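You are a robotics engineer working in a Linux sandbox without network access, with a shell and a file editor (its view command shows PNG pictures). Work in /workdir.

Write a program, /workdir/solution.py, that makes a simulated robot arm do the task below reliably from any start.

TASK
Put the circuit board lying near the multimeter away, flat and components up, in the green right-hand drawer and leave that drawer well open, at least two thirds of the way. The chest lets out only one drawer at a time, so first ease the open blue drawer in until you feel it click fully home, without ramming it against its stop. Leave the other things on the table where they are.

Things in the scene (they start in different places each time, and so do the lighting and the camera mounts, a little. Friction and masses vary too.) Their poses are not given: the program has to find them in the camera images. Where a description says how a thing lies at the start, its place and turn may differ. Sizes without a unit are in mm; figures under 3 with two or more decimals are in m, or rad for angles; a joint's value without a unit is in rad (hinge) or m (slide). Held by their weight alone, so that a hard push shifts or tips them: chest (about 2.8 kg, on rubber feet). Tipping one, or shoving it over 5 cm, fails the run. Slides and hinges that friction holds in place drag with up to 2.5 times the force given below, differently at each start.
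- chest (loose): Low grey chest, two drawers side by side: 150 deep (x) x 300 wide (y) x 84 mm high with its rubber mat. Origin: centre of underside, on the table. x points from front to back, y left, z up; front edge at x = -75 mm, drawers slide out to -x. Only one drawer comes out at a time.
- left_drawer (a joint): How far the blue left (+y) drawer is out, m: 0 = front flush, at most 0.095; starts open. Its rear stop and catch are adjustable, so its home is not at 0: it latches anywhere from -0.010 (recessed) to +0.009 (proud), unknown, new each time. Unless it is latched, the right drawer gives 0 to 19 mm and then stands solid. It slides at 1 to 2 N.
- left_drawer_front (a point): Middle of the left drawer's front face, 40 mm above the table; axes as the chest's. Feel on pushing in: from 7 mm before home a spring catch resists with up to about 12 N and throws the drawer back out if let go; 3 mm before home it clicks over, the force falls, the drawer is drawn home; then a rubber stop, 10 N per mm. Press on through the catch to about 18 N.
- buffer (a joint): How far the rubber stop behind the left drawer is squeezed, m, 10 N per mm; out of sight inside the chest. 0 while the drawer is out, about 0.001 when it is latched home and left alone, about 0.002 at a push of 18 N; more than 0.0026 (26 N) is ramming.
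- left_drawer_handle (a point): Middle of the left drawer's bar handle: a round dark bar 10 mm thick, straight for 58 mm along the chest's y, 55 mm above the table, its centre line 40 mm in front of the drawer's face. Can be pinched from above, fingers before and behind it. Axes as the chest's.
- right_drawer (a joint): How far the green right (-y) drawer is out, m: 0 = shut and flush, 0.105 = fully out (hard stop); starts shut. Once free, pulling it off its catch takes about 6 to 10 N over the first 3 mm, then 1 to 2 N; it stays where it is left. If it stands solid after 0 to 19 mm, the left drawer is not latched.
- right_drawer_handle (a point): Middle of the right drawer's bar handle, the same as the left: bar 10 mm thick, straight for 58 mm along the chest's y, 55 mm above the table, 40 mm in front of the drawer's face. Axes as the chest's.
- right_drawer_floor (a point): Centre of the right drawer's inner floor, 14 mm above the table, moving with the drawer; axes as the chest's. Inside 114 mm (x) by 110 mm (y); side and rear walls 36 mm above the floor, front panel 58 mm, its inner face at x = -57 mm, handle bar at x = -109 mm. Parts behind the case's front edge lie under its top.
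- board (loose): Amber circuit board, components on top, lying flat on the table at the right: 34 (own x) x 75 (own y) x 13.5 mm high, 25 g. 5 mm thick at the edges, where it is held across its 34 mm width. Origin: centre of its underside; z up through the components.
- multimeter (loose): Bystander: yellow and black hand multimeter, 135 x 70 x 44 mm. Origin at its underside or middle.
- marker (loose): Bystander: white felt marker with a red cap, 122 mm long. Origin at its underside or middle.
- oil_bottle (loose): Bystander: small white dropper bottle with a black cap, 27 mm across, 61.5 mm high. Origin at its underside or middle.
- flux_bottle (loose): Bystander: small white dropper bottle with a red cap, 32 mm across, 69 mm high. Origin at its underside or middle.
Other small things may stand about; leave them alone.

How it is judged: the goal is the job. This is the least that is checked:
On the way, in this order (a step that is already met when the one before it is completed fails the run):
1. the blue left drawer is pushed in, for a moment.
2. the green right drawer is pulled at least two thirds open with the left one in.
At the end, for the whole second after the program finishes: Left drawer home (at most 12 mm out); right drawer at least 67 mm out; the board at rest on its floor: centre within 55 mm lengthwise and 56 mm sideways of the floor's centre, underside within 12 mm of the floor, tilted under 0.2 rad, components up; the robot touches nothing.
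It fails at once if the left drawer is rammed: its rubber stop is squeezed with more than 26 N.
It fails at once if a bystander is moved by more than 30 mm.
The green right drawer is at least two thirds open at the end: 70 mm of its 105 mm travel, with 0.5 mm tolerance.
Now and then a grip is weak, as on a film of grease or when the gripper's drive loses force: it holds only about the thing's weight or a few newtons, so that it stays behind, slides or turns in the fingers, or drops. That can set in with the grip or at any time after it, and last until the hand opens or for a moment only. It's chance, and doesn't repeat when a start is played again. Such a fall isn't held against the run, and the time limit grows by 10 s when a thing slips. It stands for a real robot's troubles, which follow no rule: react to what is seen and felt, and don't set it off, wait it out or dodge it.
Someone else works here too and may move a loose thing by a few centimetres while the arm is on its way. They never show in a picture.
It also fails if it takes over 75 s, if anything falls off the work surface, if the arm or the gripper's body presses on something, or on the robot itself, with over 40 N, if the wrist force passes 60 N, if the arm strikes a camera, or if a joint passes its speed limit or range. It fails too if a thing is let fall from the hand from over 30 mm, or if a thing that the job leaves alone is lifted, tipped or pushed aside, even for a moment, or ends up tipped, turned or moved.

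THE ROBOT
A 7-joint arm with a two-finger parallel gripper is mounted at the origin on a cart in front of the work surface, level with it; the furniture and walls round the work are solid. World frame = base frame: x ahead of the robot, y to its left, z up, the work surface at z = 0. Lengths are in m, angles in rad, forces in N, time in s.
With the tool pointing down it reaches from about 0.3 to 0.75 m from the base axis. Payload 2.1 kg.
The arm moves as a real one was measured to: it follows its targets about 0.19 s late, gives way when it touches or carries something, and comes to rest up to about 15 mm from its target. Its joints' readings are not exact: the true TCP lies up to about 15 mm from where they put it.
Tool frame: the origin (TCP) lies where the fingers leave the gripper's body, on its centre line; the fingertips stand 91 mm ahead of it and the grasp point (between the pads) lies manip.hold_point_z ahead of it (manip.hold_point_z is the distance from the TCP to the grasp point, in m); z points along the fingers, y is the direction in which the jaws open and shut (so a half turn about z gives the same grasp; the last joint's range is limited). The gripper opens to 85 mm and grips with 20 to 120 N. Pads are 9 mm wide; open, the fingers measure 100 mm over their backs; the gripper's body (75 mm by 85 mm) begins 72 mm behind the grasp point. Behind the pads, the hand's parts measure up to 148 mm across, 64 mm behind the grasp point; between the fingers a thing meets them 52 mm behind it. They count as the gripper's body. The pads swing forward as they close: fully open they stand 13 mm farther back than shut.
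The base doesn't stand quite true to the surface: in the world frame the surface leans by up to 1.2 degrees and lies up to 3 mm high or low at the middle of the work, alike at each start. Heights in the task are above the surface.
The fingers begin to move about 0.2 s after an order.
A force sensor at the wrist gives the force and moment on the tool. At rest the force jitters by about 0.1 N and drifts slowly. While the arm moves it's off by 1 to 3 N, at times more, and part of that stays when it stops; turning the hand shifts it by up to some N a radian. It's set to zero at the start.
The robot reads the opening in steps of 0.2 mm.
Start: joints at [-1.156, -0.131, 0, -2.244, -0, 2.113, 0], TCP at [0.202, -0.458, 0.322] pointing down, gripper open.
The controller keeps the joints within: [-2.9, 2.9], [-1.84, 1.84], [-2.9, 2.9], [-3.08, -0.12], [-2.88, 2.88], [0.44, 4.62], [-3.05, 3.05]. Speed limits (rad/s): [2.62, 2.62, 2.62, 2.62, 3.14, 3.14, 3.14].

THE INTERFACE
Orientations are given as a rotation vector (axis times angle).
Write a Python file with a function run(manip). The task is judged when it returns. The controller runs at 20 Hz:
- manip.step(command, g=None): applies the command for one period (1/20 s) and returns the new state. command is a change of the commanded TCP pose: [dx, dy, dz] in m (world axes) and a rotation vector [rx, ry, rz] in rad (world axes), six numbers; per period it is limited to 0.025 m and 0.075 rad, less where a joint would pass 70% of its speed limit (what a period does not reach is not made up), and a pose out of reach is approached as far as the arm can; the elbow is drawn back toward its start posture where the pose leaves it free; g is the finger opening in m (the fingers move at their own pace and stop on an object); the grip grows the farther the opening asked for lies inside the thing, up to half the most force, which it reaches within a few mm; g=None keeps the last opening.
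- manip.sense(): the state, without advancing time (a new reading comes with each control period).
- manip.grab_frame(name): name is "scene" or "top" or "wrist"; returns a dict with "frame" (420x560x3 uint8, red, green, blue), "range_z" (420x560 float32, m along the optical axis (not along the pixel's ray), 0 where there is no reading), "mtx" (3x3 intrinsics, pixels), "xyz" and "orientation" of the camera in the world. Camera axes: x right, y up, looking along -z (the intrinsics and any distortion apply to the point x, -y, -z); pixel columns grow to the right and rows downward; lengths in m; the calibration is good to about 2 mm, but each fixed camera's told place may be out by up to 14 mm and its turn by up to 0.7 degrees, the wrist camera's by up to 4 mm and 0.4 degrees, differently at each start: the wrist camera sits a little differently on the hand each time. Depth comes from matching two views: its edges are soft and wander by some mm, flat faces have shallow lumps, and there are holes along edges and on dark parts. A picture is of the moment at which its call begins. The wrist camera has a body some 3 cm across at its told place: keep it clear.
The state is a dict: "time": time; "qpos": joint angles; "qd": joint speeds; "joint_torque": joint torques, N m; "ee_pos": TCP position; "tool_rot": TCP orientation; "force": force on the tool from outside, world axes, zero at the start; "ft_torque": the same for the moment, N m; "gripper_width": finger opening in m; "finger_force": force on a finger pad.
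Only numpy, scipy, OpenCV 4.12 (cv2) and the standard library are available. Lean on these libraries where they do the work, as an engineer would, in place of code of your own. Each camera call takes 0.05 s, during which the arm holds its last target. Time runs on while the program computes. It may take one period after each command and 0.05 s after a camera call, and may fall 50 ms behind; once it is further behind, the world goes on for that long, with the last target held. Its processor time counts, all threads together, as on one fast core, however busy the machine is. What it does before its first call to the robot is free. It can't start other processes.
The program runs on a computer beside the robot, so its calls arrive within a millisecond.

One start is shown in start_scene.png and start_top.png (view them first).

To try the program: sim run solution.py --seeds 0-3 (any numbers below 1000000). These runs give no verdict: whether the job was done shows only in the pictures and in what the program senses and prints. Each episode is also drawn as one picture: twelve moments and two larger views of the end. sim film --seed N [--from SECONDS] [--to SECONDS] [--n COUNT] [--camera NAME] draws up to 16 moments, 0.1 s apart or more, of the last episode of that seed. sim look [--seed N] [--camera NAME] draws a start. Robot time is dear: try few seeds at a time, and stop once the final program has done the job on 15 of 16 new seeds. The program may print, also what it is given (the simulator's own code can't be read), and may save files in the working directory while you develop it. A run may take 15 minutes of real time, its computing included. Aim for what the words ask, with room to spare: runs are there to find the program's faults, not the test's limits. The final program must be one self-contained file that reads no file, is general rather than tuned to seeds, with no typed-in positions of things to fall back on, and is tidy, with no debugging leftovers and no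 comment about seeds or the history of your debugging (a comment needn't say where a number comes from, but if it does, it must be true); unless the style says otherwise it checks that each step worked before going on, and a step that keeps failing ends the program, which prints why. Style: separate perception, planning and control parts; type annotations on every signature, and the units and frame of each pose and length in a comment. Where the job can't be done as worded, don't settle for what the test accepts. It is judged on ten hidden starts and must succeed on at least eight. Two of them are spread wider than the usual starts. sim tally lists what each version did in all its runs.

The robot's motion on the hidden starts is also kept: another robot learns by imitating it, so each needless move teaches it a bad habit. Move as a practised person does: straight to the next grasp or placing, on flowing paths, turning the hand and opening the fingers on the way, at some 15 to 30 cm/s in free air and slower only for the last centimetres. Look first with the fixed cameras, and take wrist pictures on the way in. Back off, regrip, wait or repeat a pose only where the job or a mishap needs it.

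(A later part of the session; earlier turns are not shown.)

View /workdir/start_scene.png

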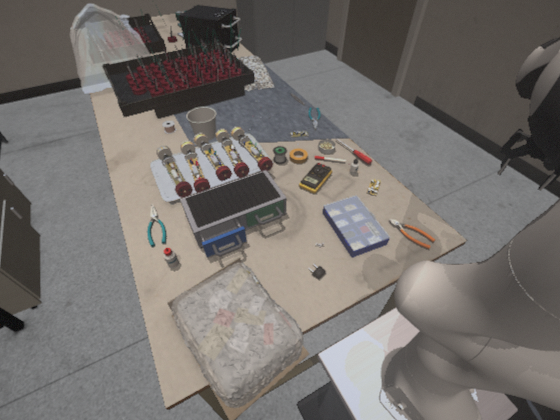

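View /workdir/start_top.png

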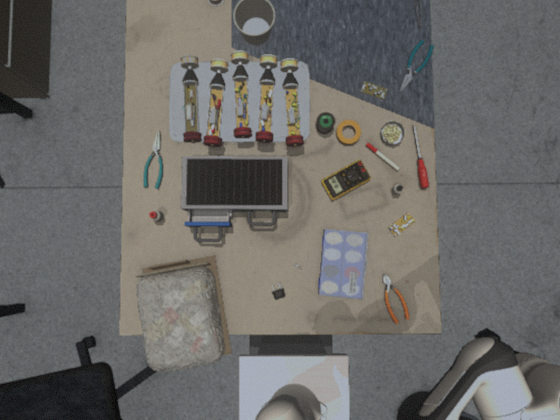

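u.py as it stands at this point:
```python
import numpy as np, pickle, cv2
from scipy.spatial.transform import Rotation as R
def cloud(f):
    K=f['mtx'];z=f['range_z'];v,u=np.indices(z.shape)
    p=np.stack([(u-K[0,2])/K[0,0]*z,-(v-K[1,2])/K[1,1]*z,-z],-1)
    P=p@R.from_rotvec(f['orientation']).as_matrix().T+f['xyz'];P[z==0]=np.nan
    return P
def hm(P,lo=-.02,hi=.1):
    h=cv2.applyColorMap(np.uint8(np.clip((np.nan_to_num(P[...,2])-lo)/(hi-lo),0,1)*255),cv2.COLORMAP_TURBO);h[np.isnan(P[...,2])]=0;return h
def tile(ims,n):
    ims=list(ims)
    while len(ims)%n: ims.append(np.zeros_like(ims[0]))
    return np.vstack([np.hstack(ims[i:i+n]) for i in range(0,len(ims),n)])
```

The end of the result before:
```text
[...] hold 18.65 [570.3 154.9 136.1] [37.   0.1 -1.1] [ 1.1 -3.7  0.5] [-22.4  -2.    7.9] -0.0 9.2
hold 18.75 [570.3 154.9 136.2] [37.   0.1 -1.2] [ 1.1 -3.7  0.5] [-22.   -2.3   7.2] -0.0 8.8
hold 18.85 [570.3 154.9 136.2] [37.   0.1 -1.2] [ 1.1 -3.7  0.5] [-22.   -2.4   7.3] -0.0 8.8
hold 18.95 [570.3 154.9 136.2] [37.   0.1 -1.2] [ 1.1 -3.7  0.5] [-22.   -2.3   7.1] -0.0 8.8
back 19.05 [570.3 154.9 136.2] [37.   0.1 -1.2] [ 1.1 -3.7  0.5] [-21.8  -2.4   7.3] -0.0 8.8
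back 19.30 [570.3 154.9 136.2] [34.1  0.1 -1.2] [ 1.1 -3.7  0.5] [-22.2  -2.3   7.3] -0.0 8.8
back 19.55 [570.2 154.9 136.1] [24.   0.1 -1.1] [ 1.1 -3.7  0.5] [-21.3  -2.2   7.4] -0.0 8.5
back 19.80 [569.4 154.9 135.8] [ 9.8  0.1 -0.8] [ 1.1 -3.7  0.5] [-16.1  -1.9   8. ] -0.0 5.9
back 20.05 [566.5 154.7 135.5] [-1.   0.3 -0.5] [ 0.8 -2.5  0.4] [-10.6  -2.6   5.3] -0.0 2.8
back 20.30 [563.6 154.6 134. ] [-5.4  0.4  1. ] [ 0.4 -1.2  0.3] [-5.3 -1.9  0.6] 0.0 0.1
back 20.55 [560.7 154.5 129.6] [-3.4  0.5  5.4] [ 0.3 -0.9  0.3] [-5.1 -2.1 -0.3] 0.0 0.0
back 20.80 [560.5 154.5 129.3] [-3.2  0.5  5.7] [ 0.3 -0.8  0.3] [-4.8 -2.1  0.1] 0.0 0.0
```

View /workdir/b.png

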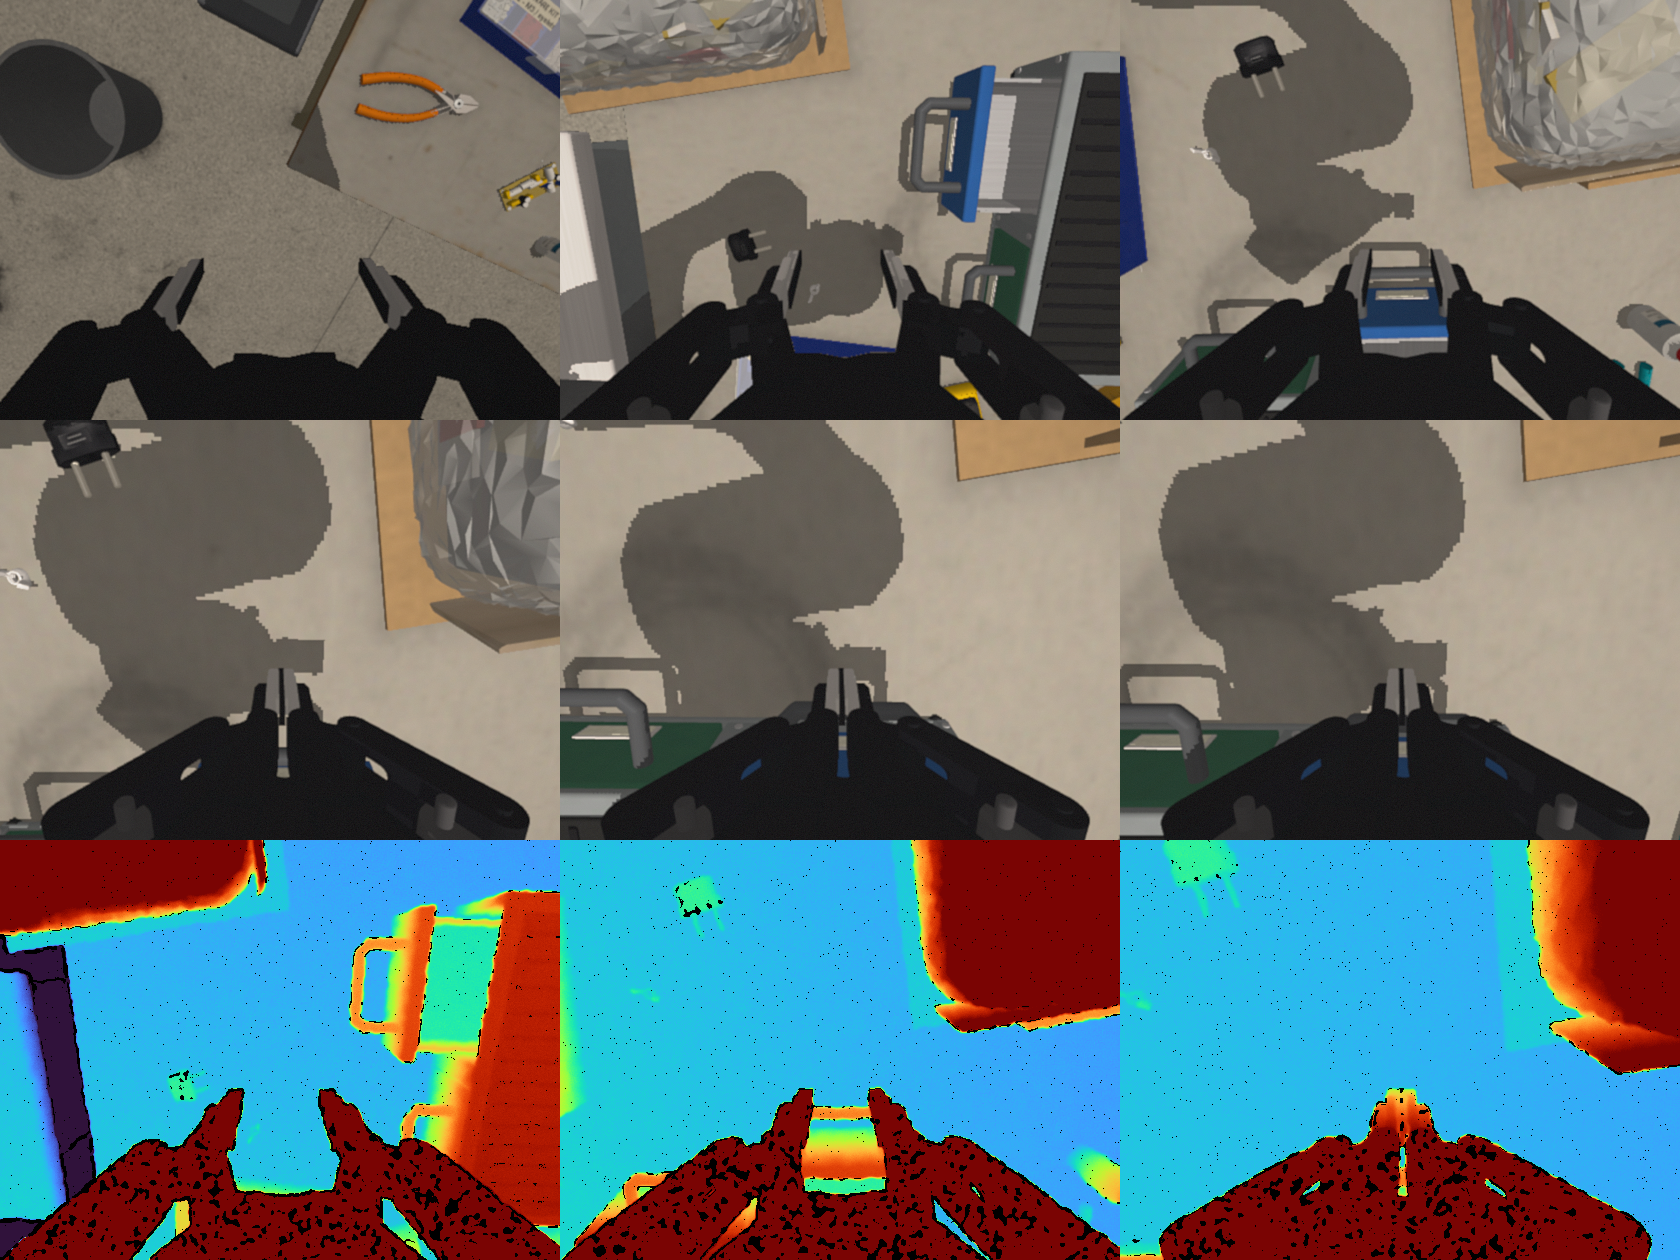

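```bash
cd /workdir; python3 - <<'E'
from u import *
np.set_printoptions(precision=1,suppress=True,linewidth=200)
log,pics=pickle.load(open('d/ex1.pkl','rb'))
ims=[];ims2=[]
for n in('start','y90','y0','low'):
    s,f=pics[n];P=cloud(f);Q=(P-s['ee_pos'])@R.from_rotvec(s['tool_rot']).as_matrix()
    z=f['range_z'];ok=(z>0)&(Q[...,2]<.11);q=Q[ok]*1e3
    for ax,L in((1,ims),(0,ims2)):
        im=np.full((420,480,3),255,np.uint8)
        for g in range(-80,81,10): cv2.line(im,(240+g*3,0),(240+g*3,420),(200,200,200) if g%50 else (0,0,255))
        for g in range(-20,121,10): cv2.line(im,(0,60+g*3),(480,60+g*3),(200,200,200) if g%50 else (0,0,255))
        u=(240+q[:,ax]*3).astype(int).clip(0,479);v=(60+q[:,2]*3).astype(int).clip(0,419);im[v,u]=f['frame'][ok];L.append(im)
cv2.imwrite('a.png',tile(ims+ims2,4))
# ortho of chest
s,f=pics['y90'];P=cloud(f);ok=np.isfinite(P[...,0])&(P[...,2]<.15)
im=np.zeros((1000,1000,3),np.uint8);im2=im.copy();p=P[ok];c=f['frame'][ok][:,::-1];o=np.argsort(p[:,2])
for i in o:
    cv2.circle(im,(int((.28-p[i,1])*3000),int((.75-p[i,0])*3000)),2,c[i].tolist(),-1)
    if .14<p[i,1]<.175: cv2.circle(im2,(int((p[i,2])*3000+100),int((.75-p[i,0])*3000)),1,(255,255,255),-1)
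    if -.0<p[i,1]<.03: cv2.circle(im2,(int((p[i,2])*3000+550),int((.75-p[i,0])*3000)),1,(255,255,255),-1)
for g in range(0,1000,30):
    for I in(im,im2): I[g,::4]=(0,255,0) if g%150==0 else 128;I[::4,g if I is im else (g+100)%1000]=(0,255,0) if g%150==0 else 128
cv2.imwrite('b.png',np.hstack([im,im2]))
E
```

View /workdir/a.png

View /workdir/b.png

View /workdir/pics/film_27_0.png

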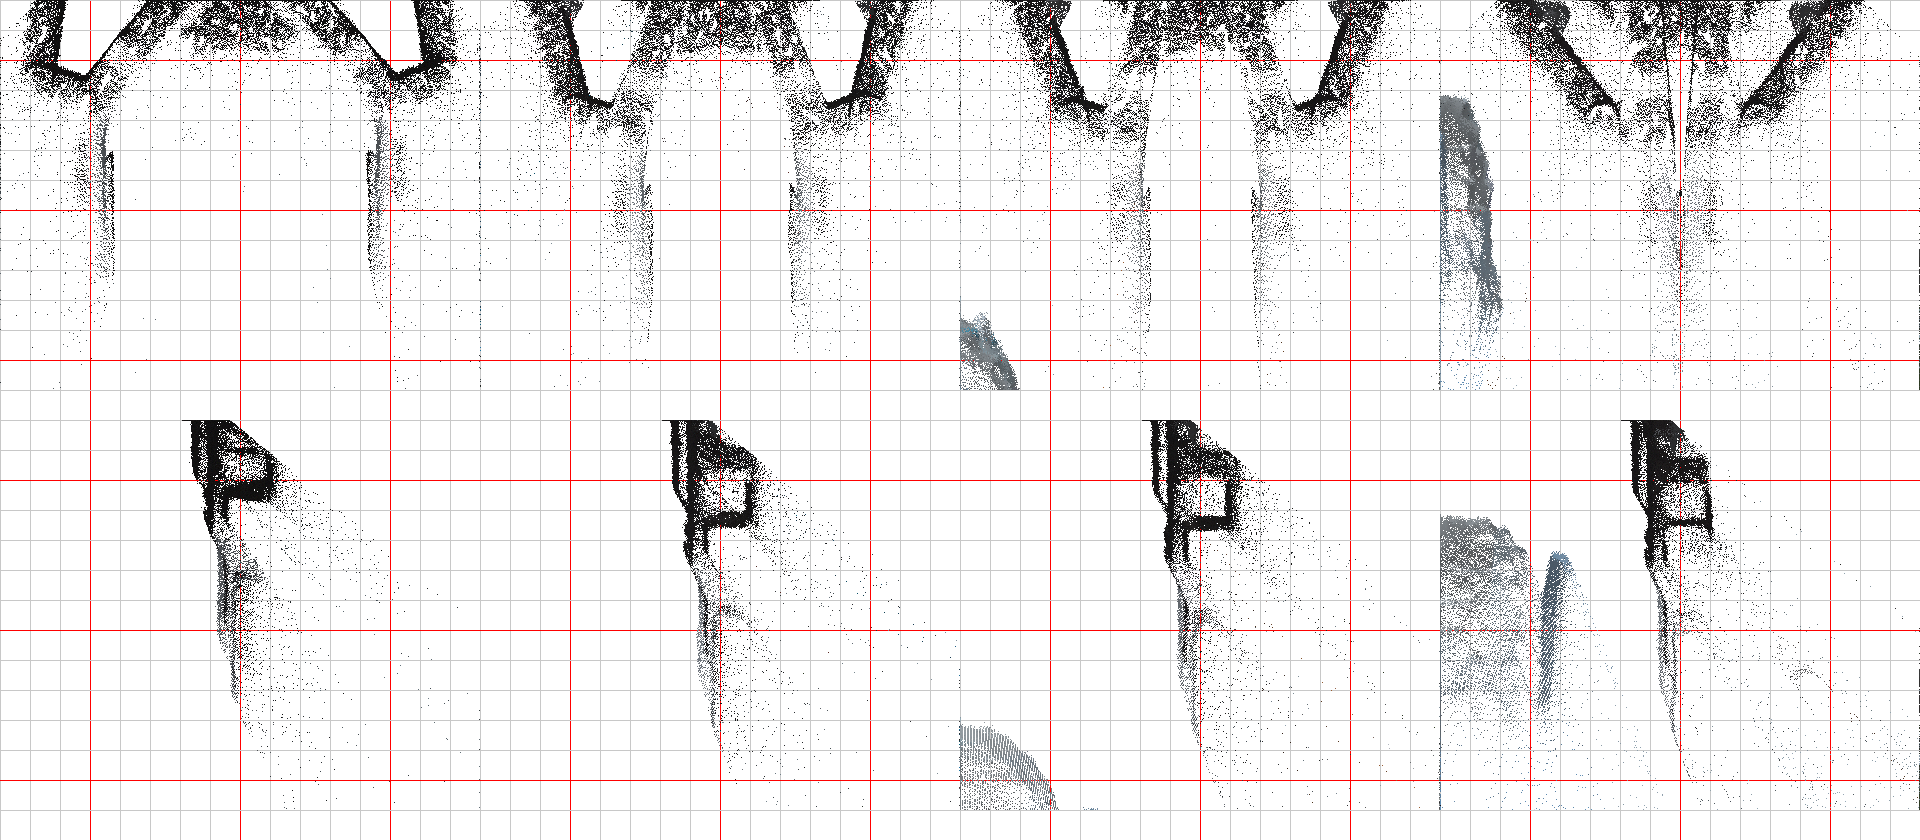

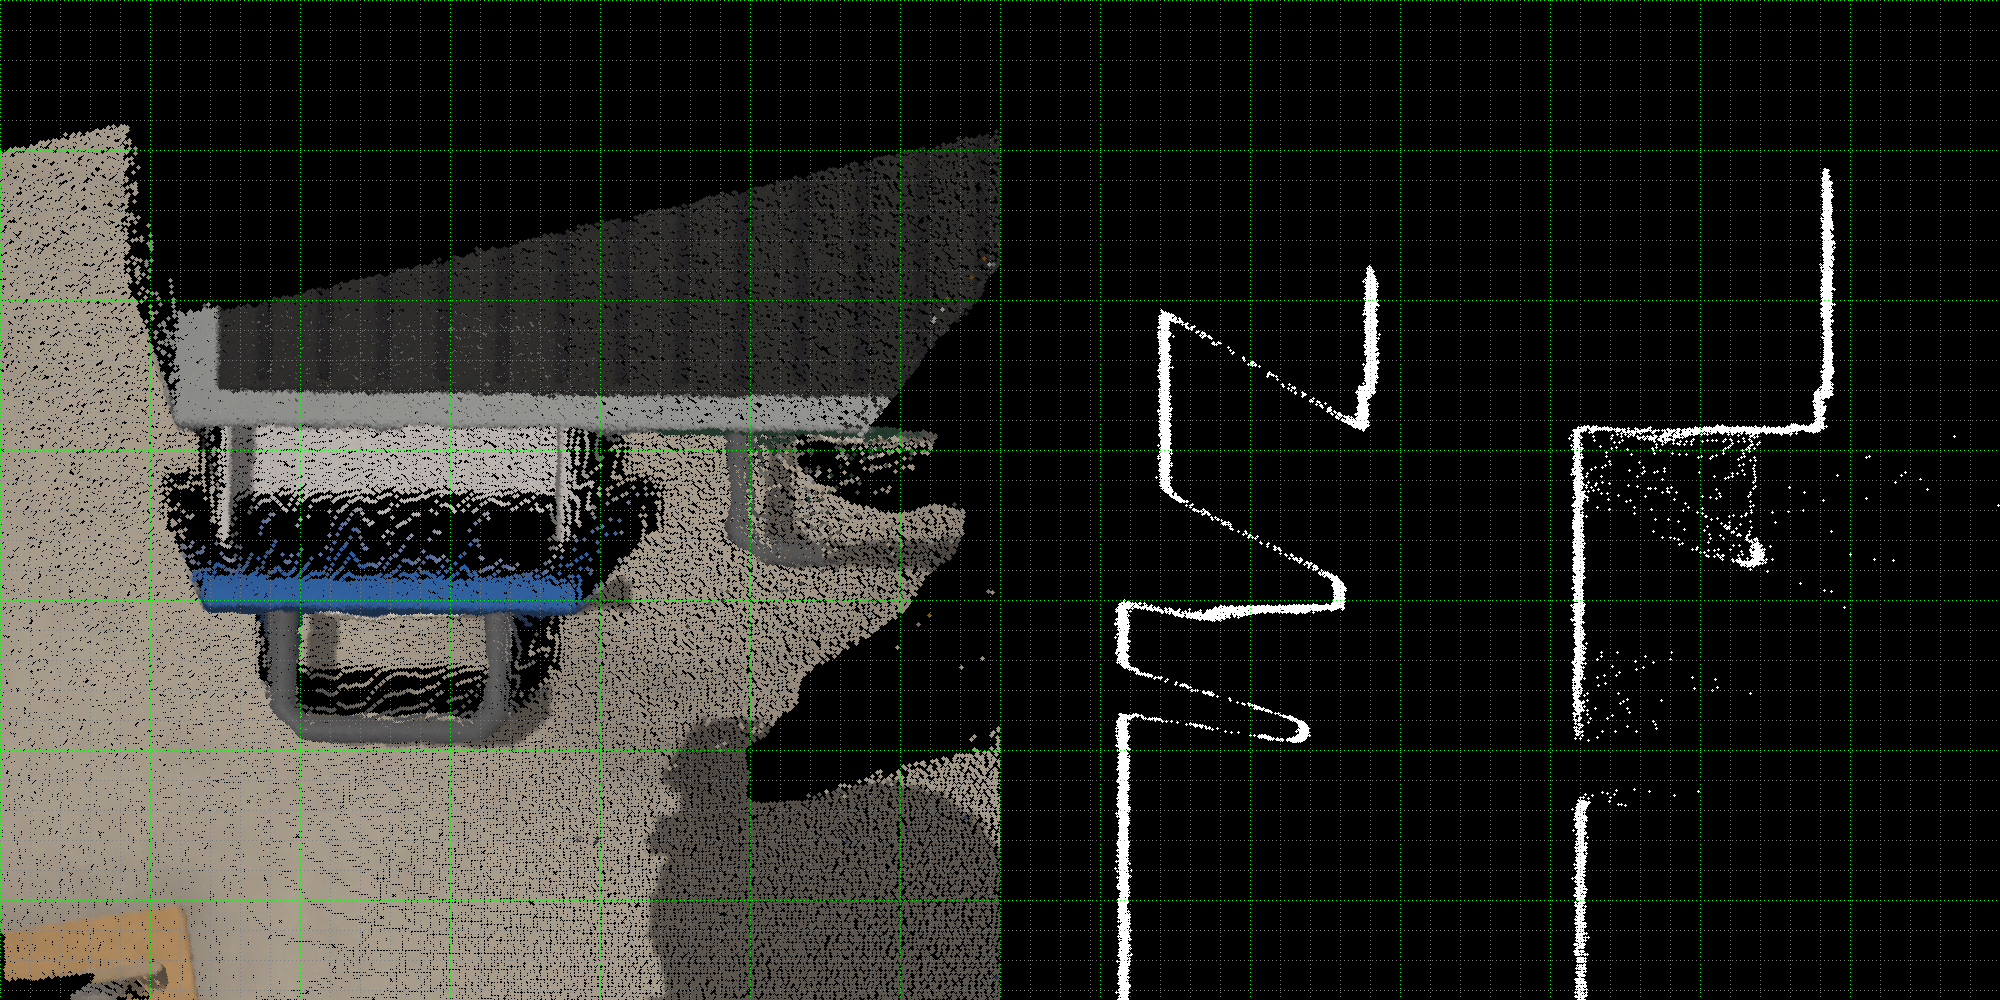

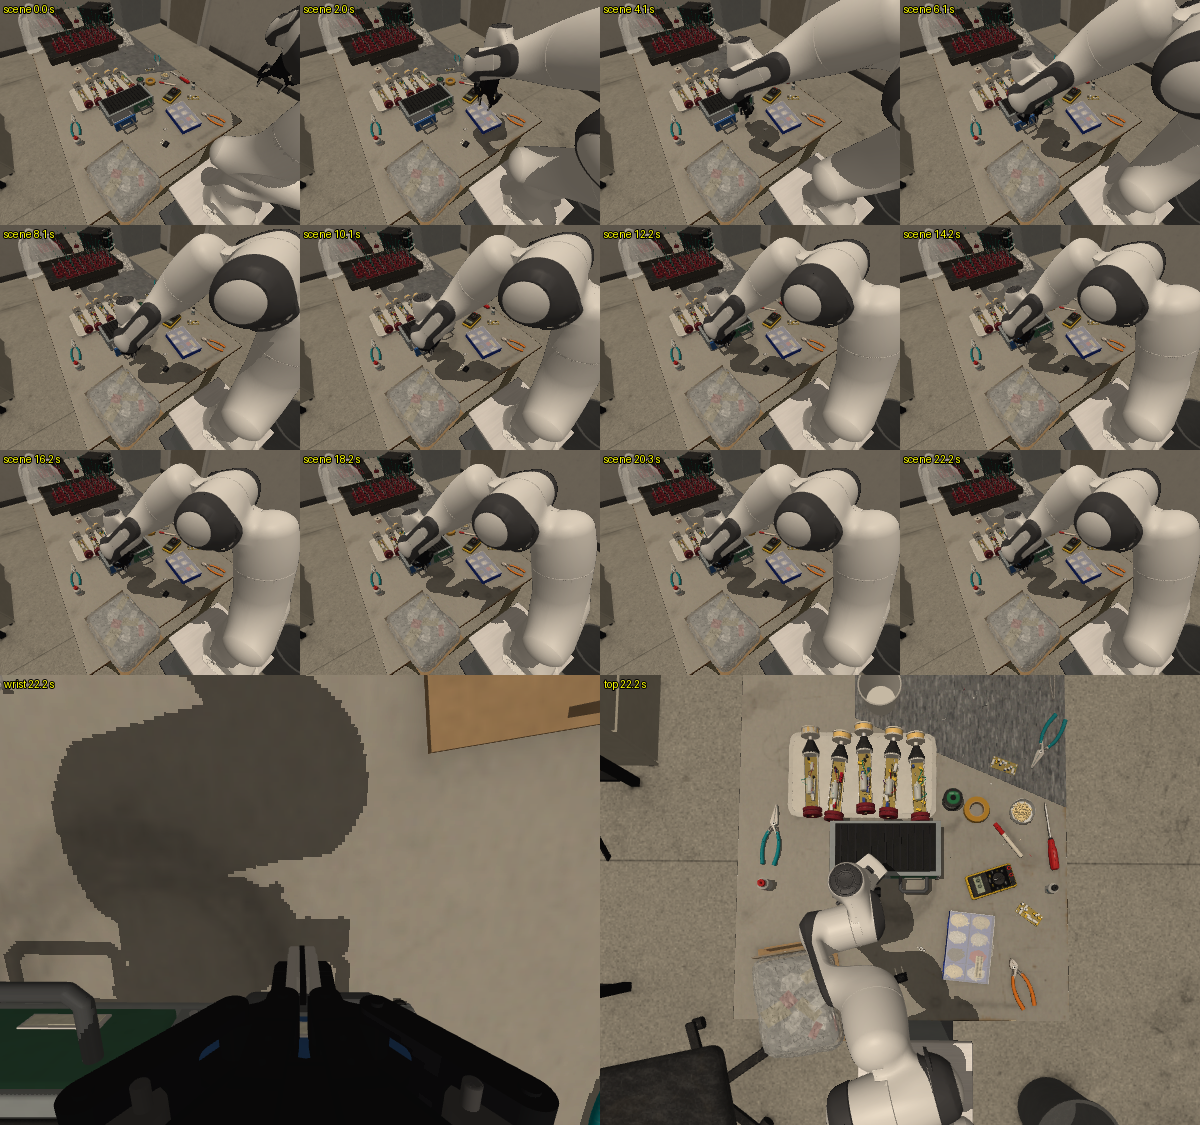

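```bash
cd /workdir; python3 - <<'E'
from u import *
ims=[]
for s in (0,6,8,11,14,17,20,23):
    f=pickle.load(open(f'd/s{s}.pkl','rb'))['top'];P=cloud(f)
    ok=np.abs(P[...,2])<.02
    for t in(.01,.005,.003):
        c=np.linalg.lstsq(np.c_[P[ok][:,:2],np.ones(ok.sum())],P[ok][:,2],rcond=None)[0];h=P[...,2]-P[...,:2]@c[:2]-c[2];ok=np.abs(h)<t
    rgb=f['frame']/np.median(f['frame'][ok],0)
    y=(np.minimum(rgb[...,0],rgb[...,1])-rgb[...,2])/(rgb.max(-1)+.1)
    P[...,2]=h
    print(c)
    ims+=[cv2.resize(x[60:300,310:460],None,fx=2,fy=2,interpolation=0) for x in (f['frame'][...,::-1],cv2.applyColorMap(np.uint8(np.clip(y/.6,0,1)*255),cv2.COLORMAP_TURBO),hm(P,-.005,.03))]
cv2.imwrite('a.png',tile(ims,6))
f=pickle.load(open(f'd/s5.pkl','rb'))['wrist']
cv2.imwrite('b.png',cv2.resize(np.hstack([f['frame'][80:250,360:560,::-1],hm(cloud(f),-.01,.03)[80:250,360:560]]),None,fx=4,fy=4))
E
```

View /workdir/a.png

View /workdir/b.png

```text
[-0.01003713  0.00137114  0.00914113]
[-0.00346758 -0.00614042  0.00892035]
[-7.01047125e-03 -7.35218990e-05  1.37824824e-02]
[-0.01437846 -0.0011554   0.01083749]
[-0.0073408  -0.00195715  0.01378544]
[-0.01196045  0.00284925  0.01130951]
[-0.01022429 -0.00886065  0.02159042]
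[-0.00599505  0.00123232  0.00447843]
```

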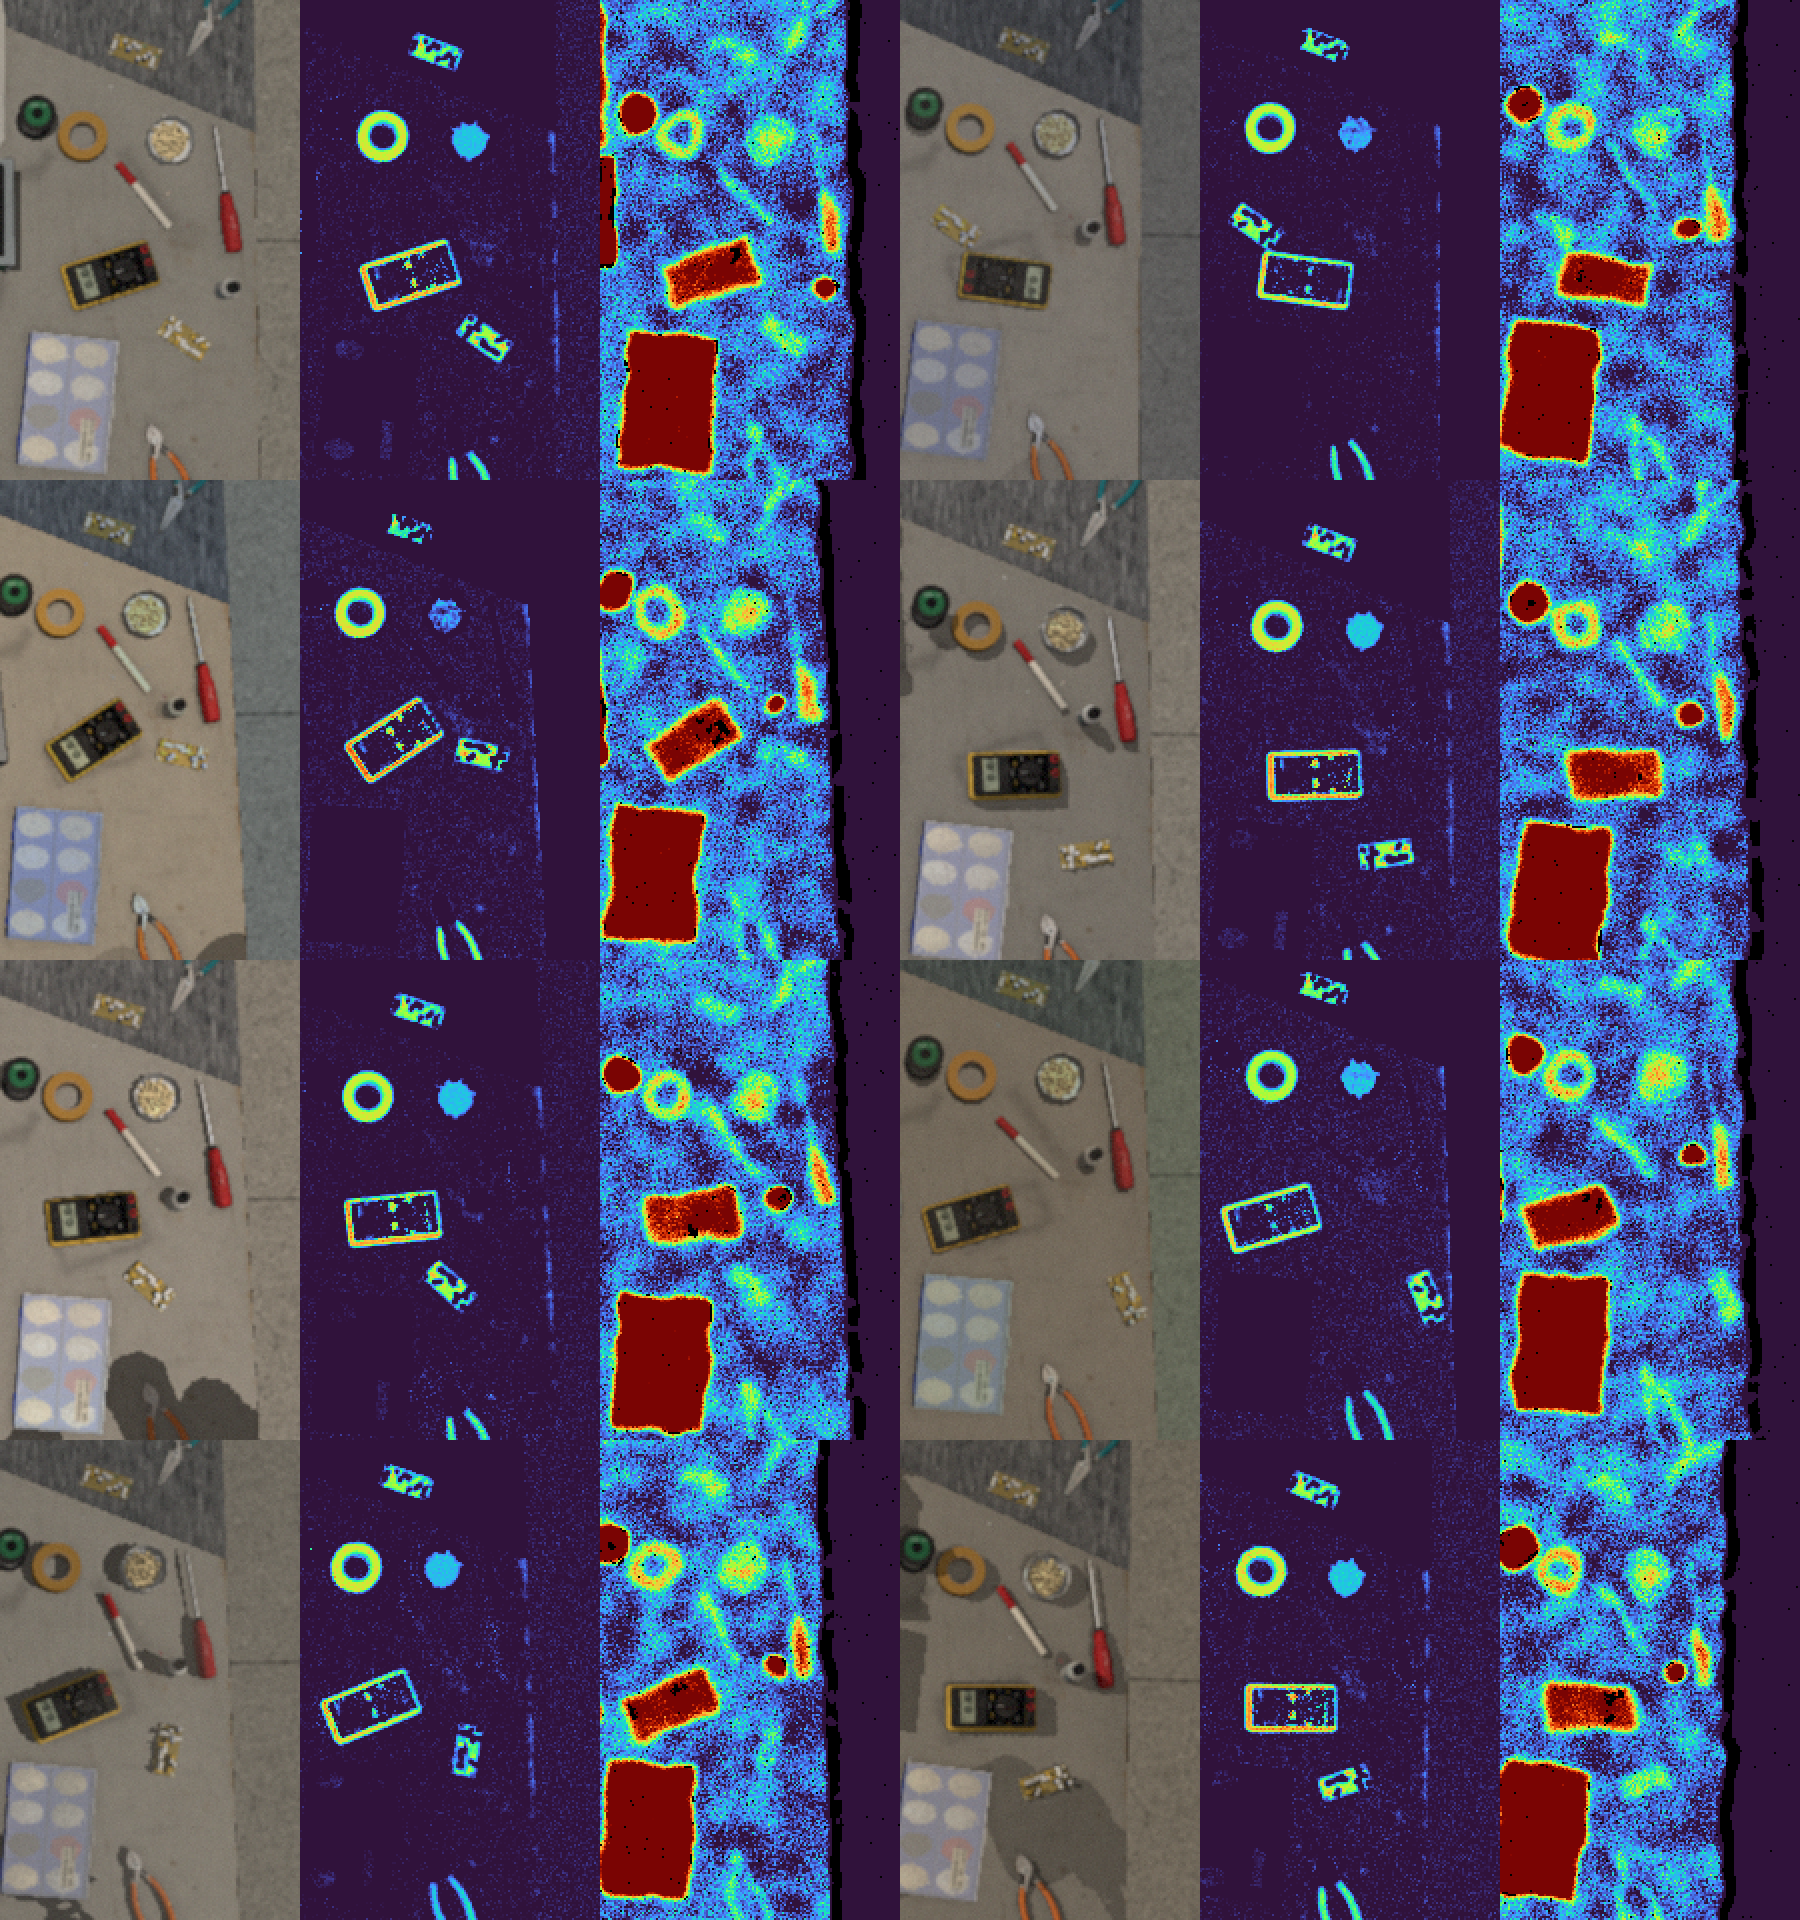

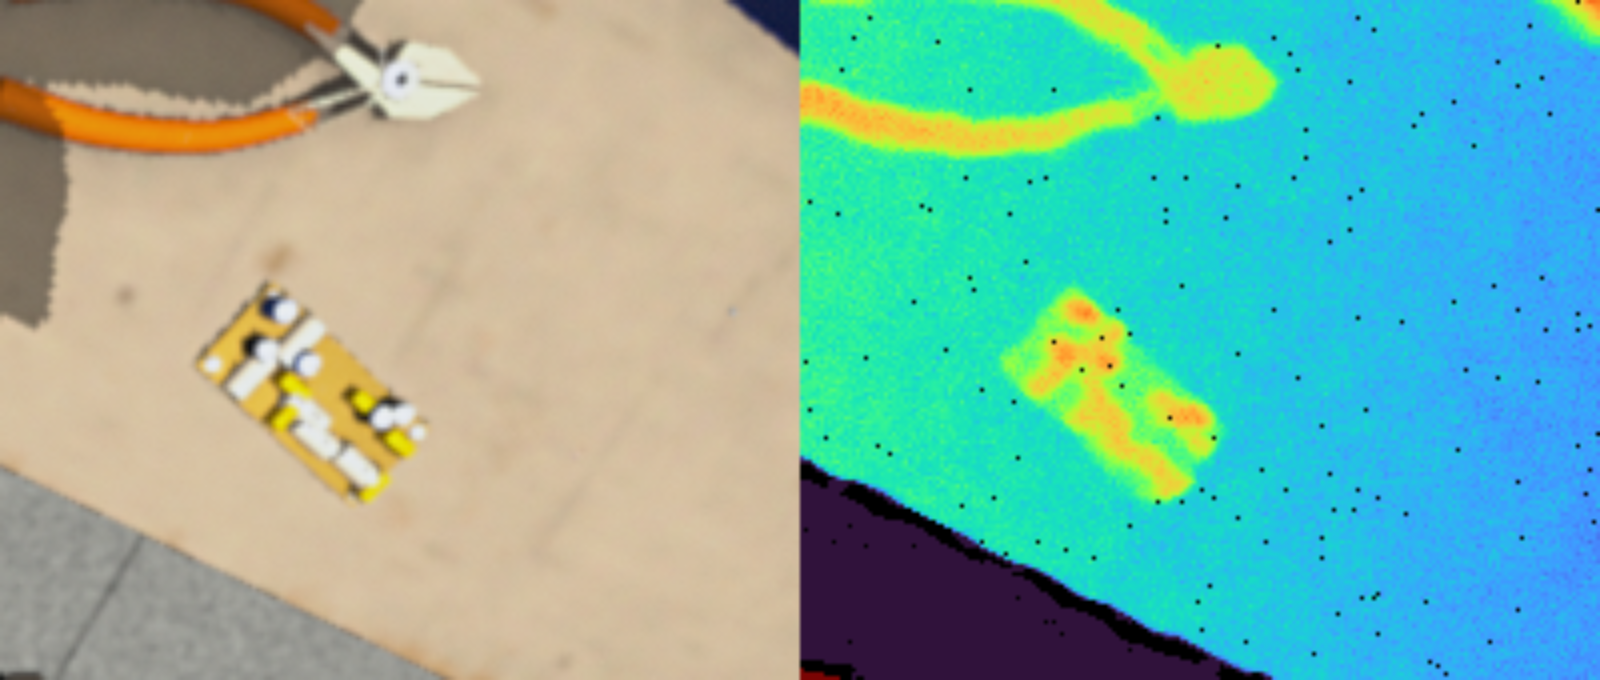

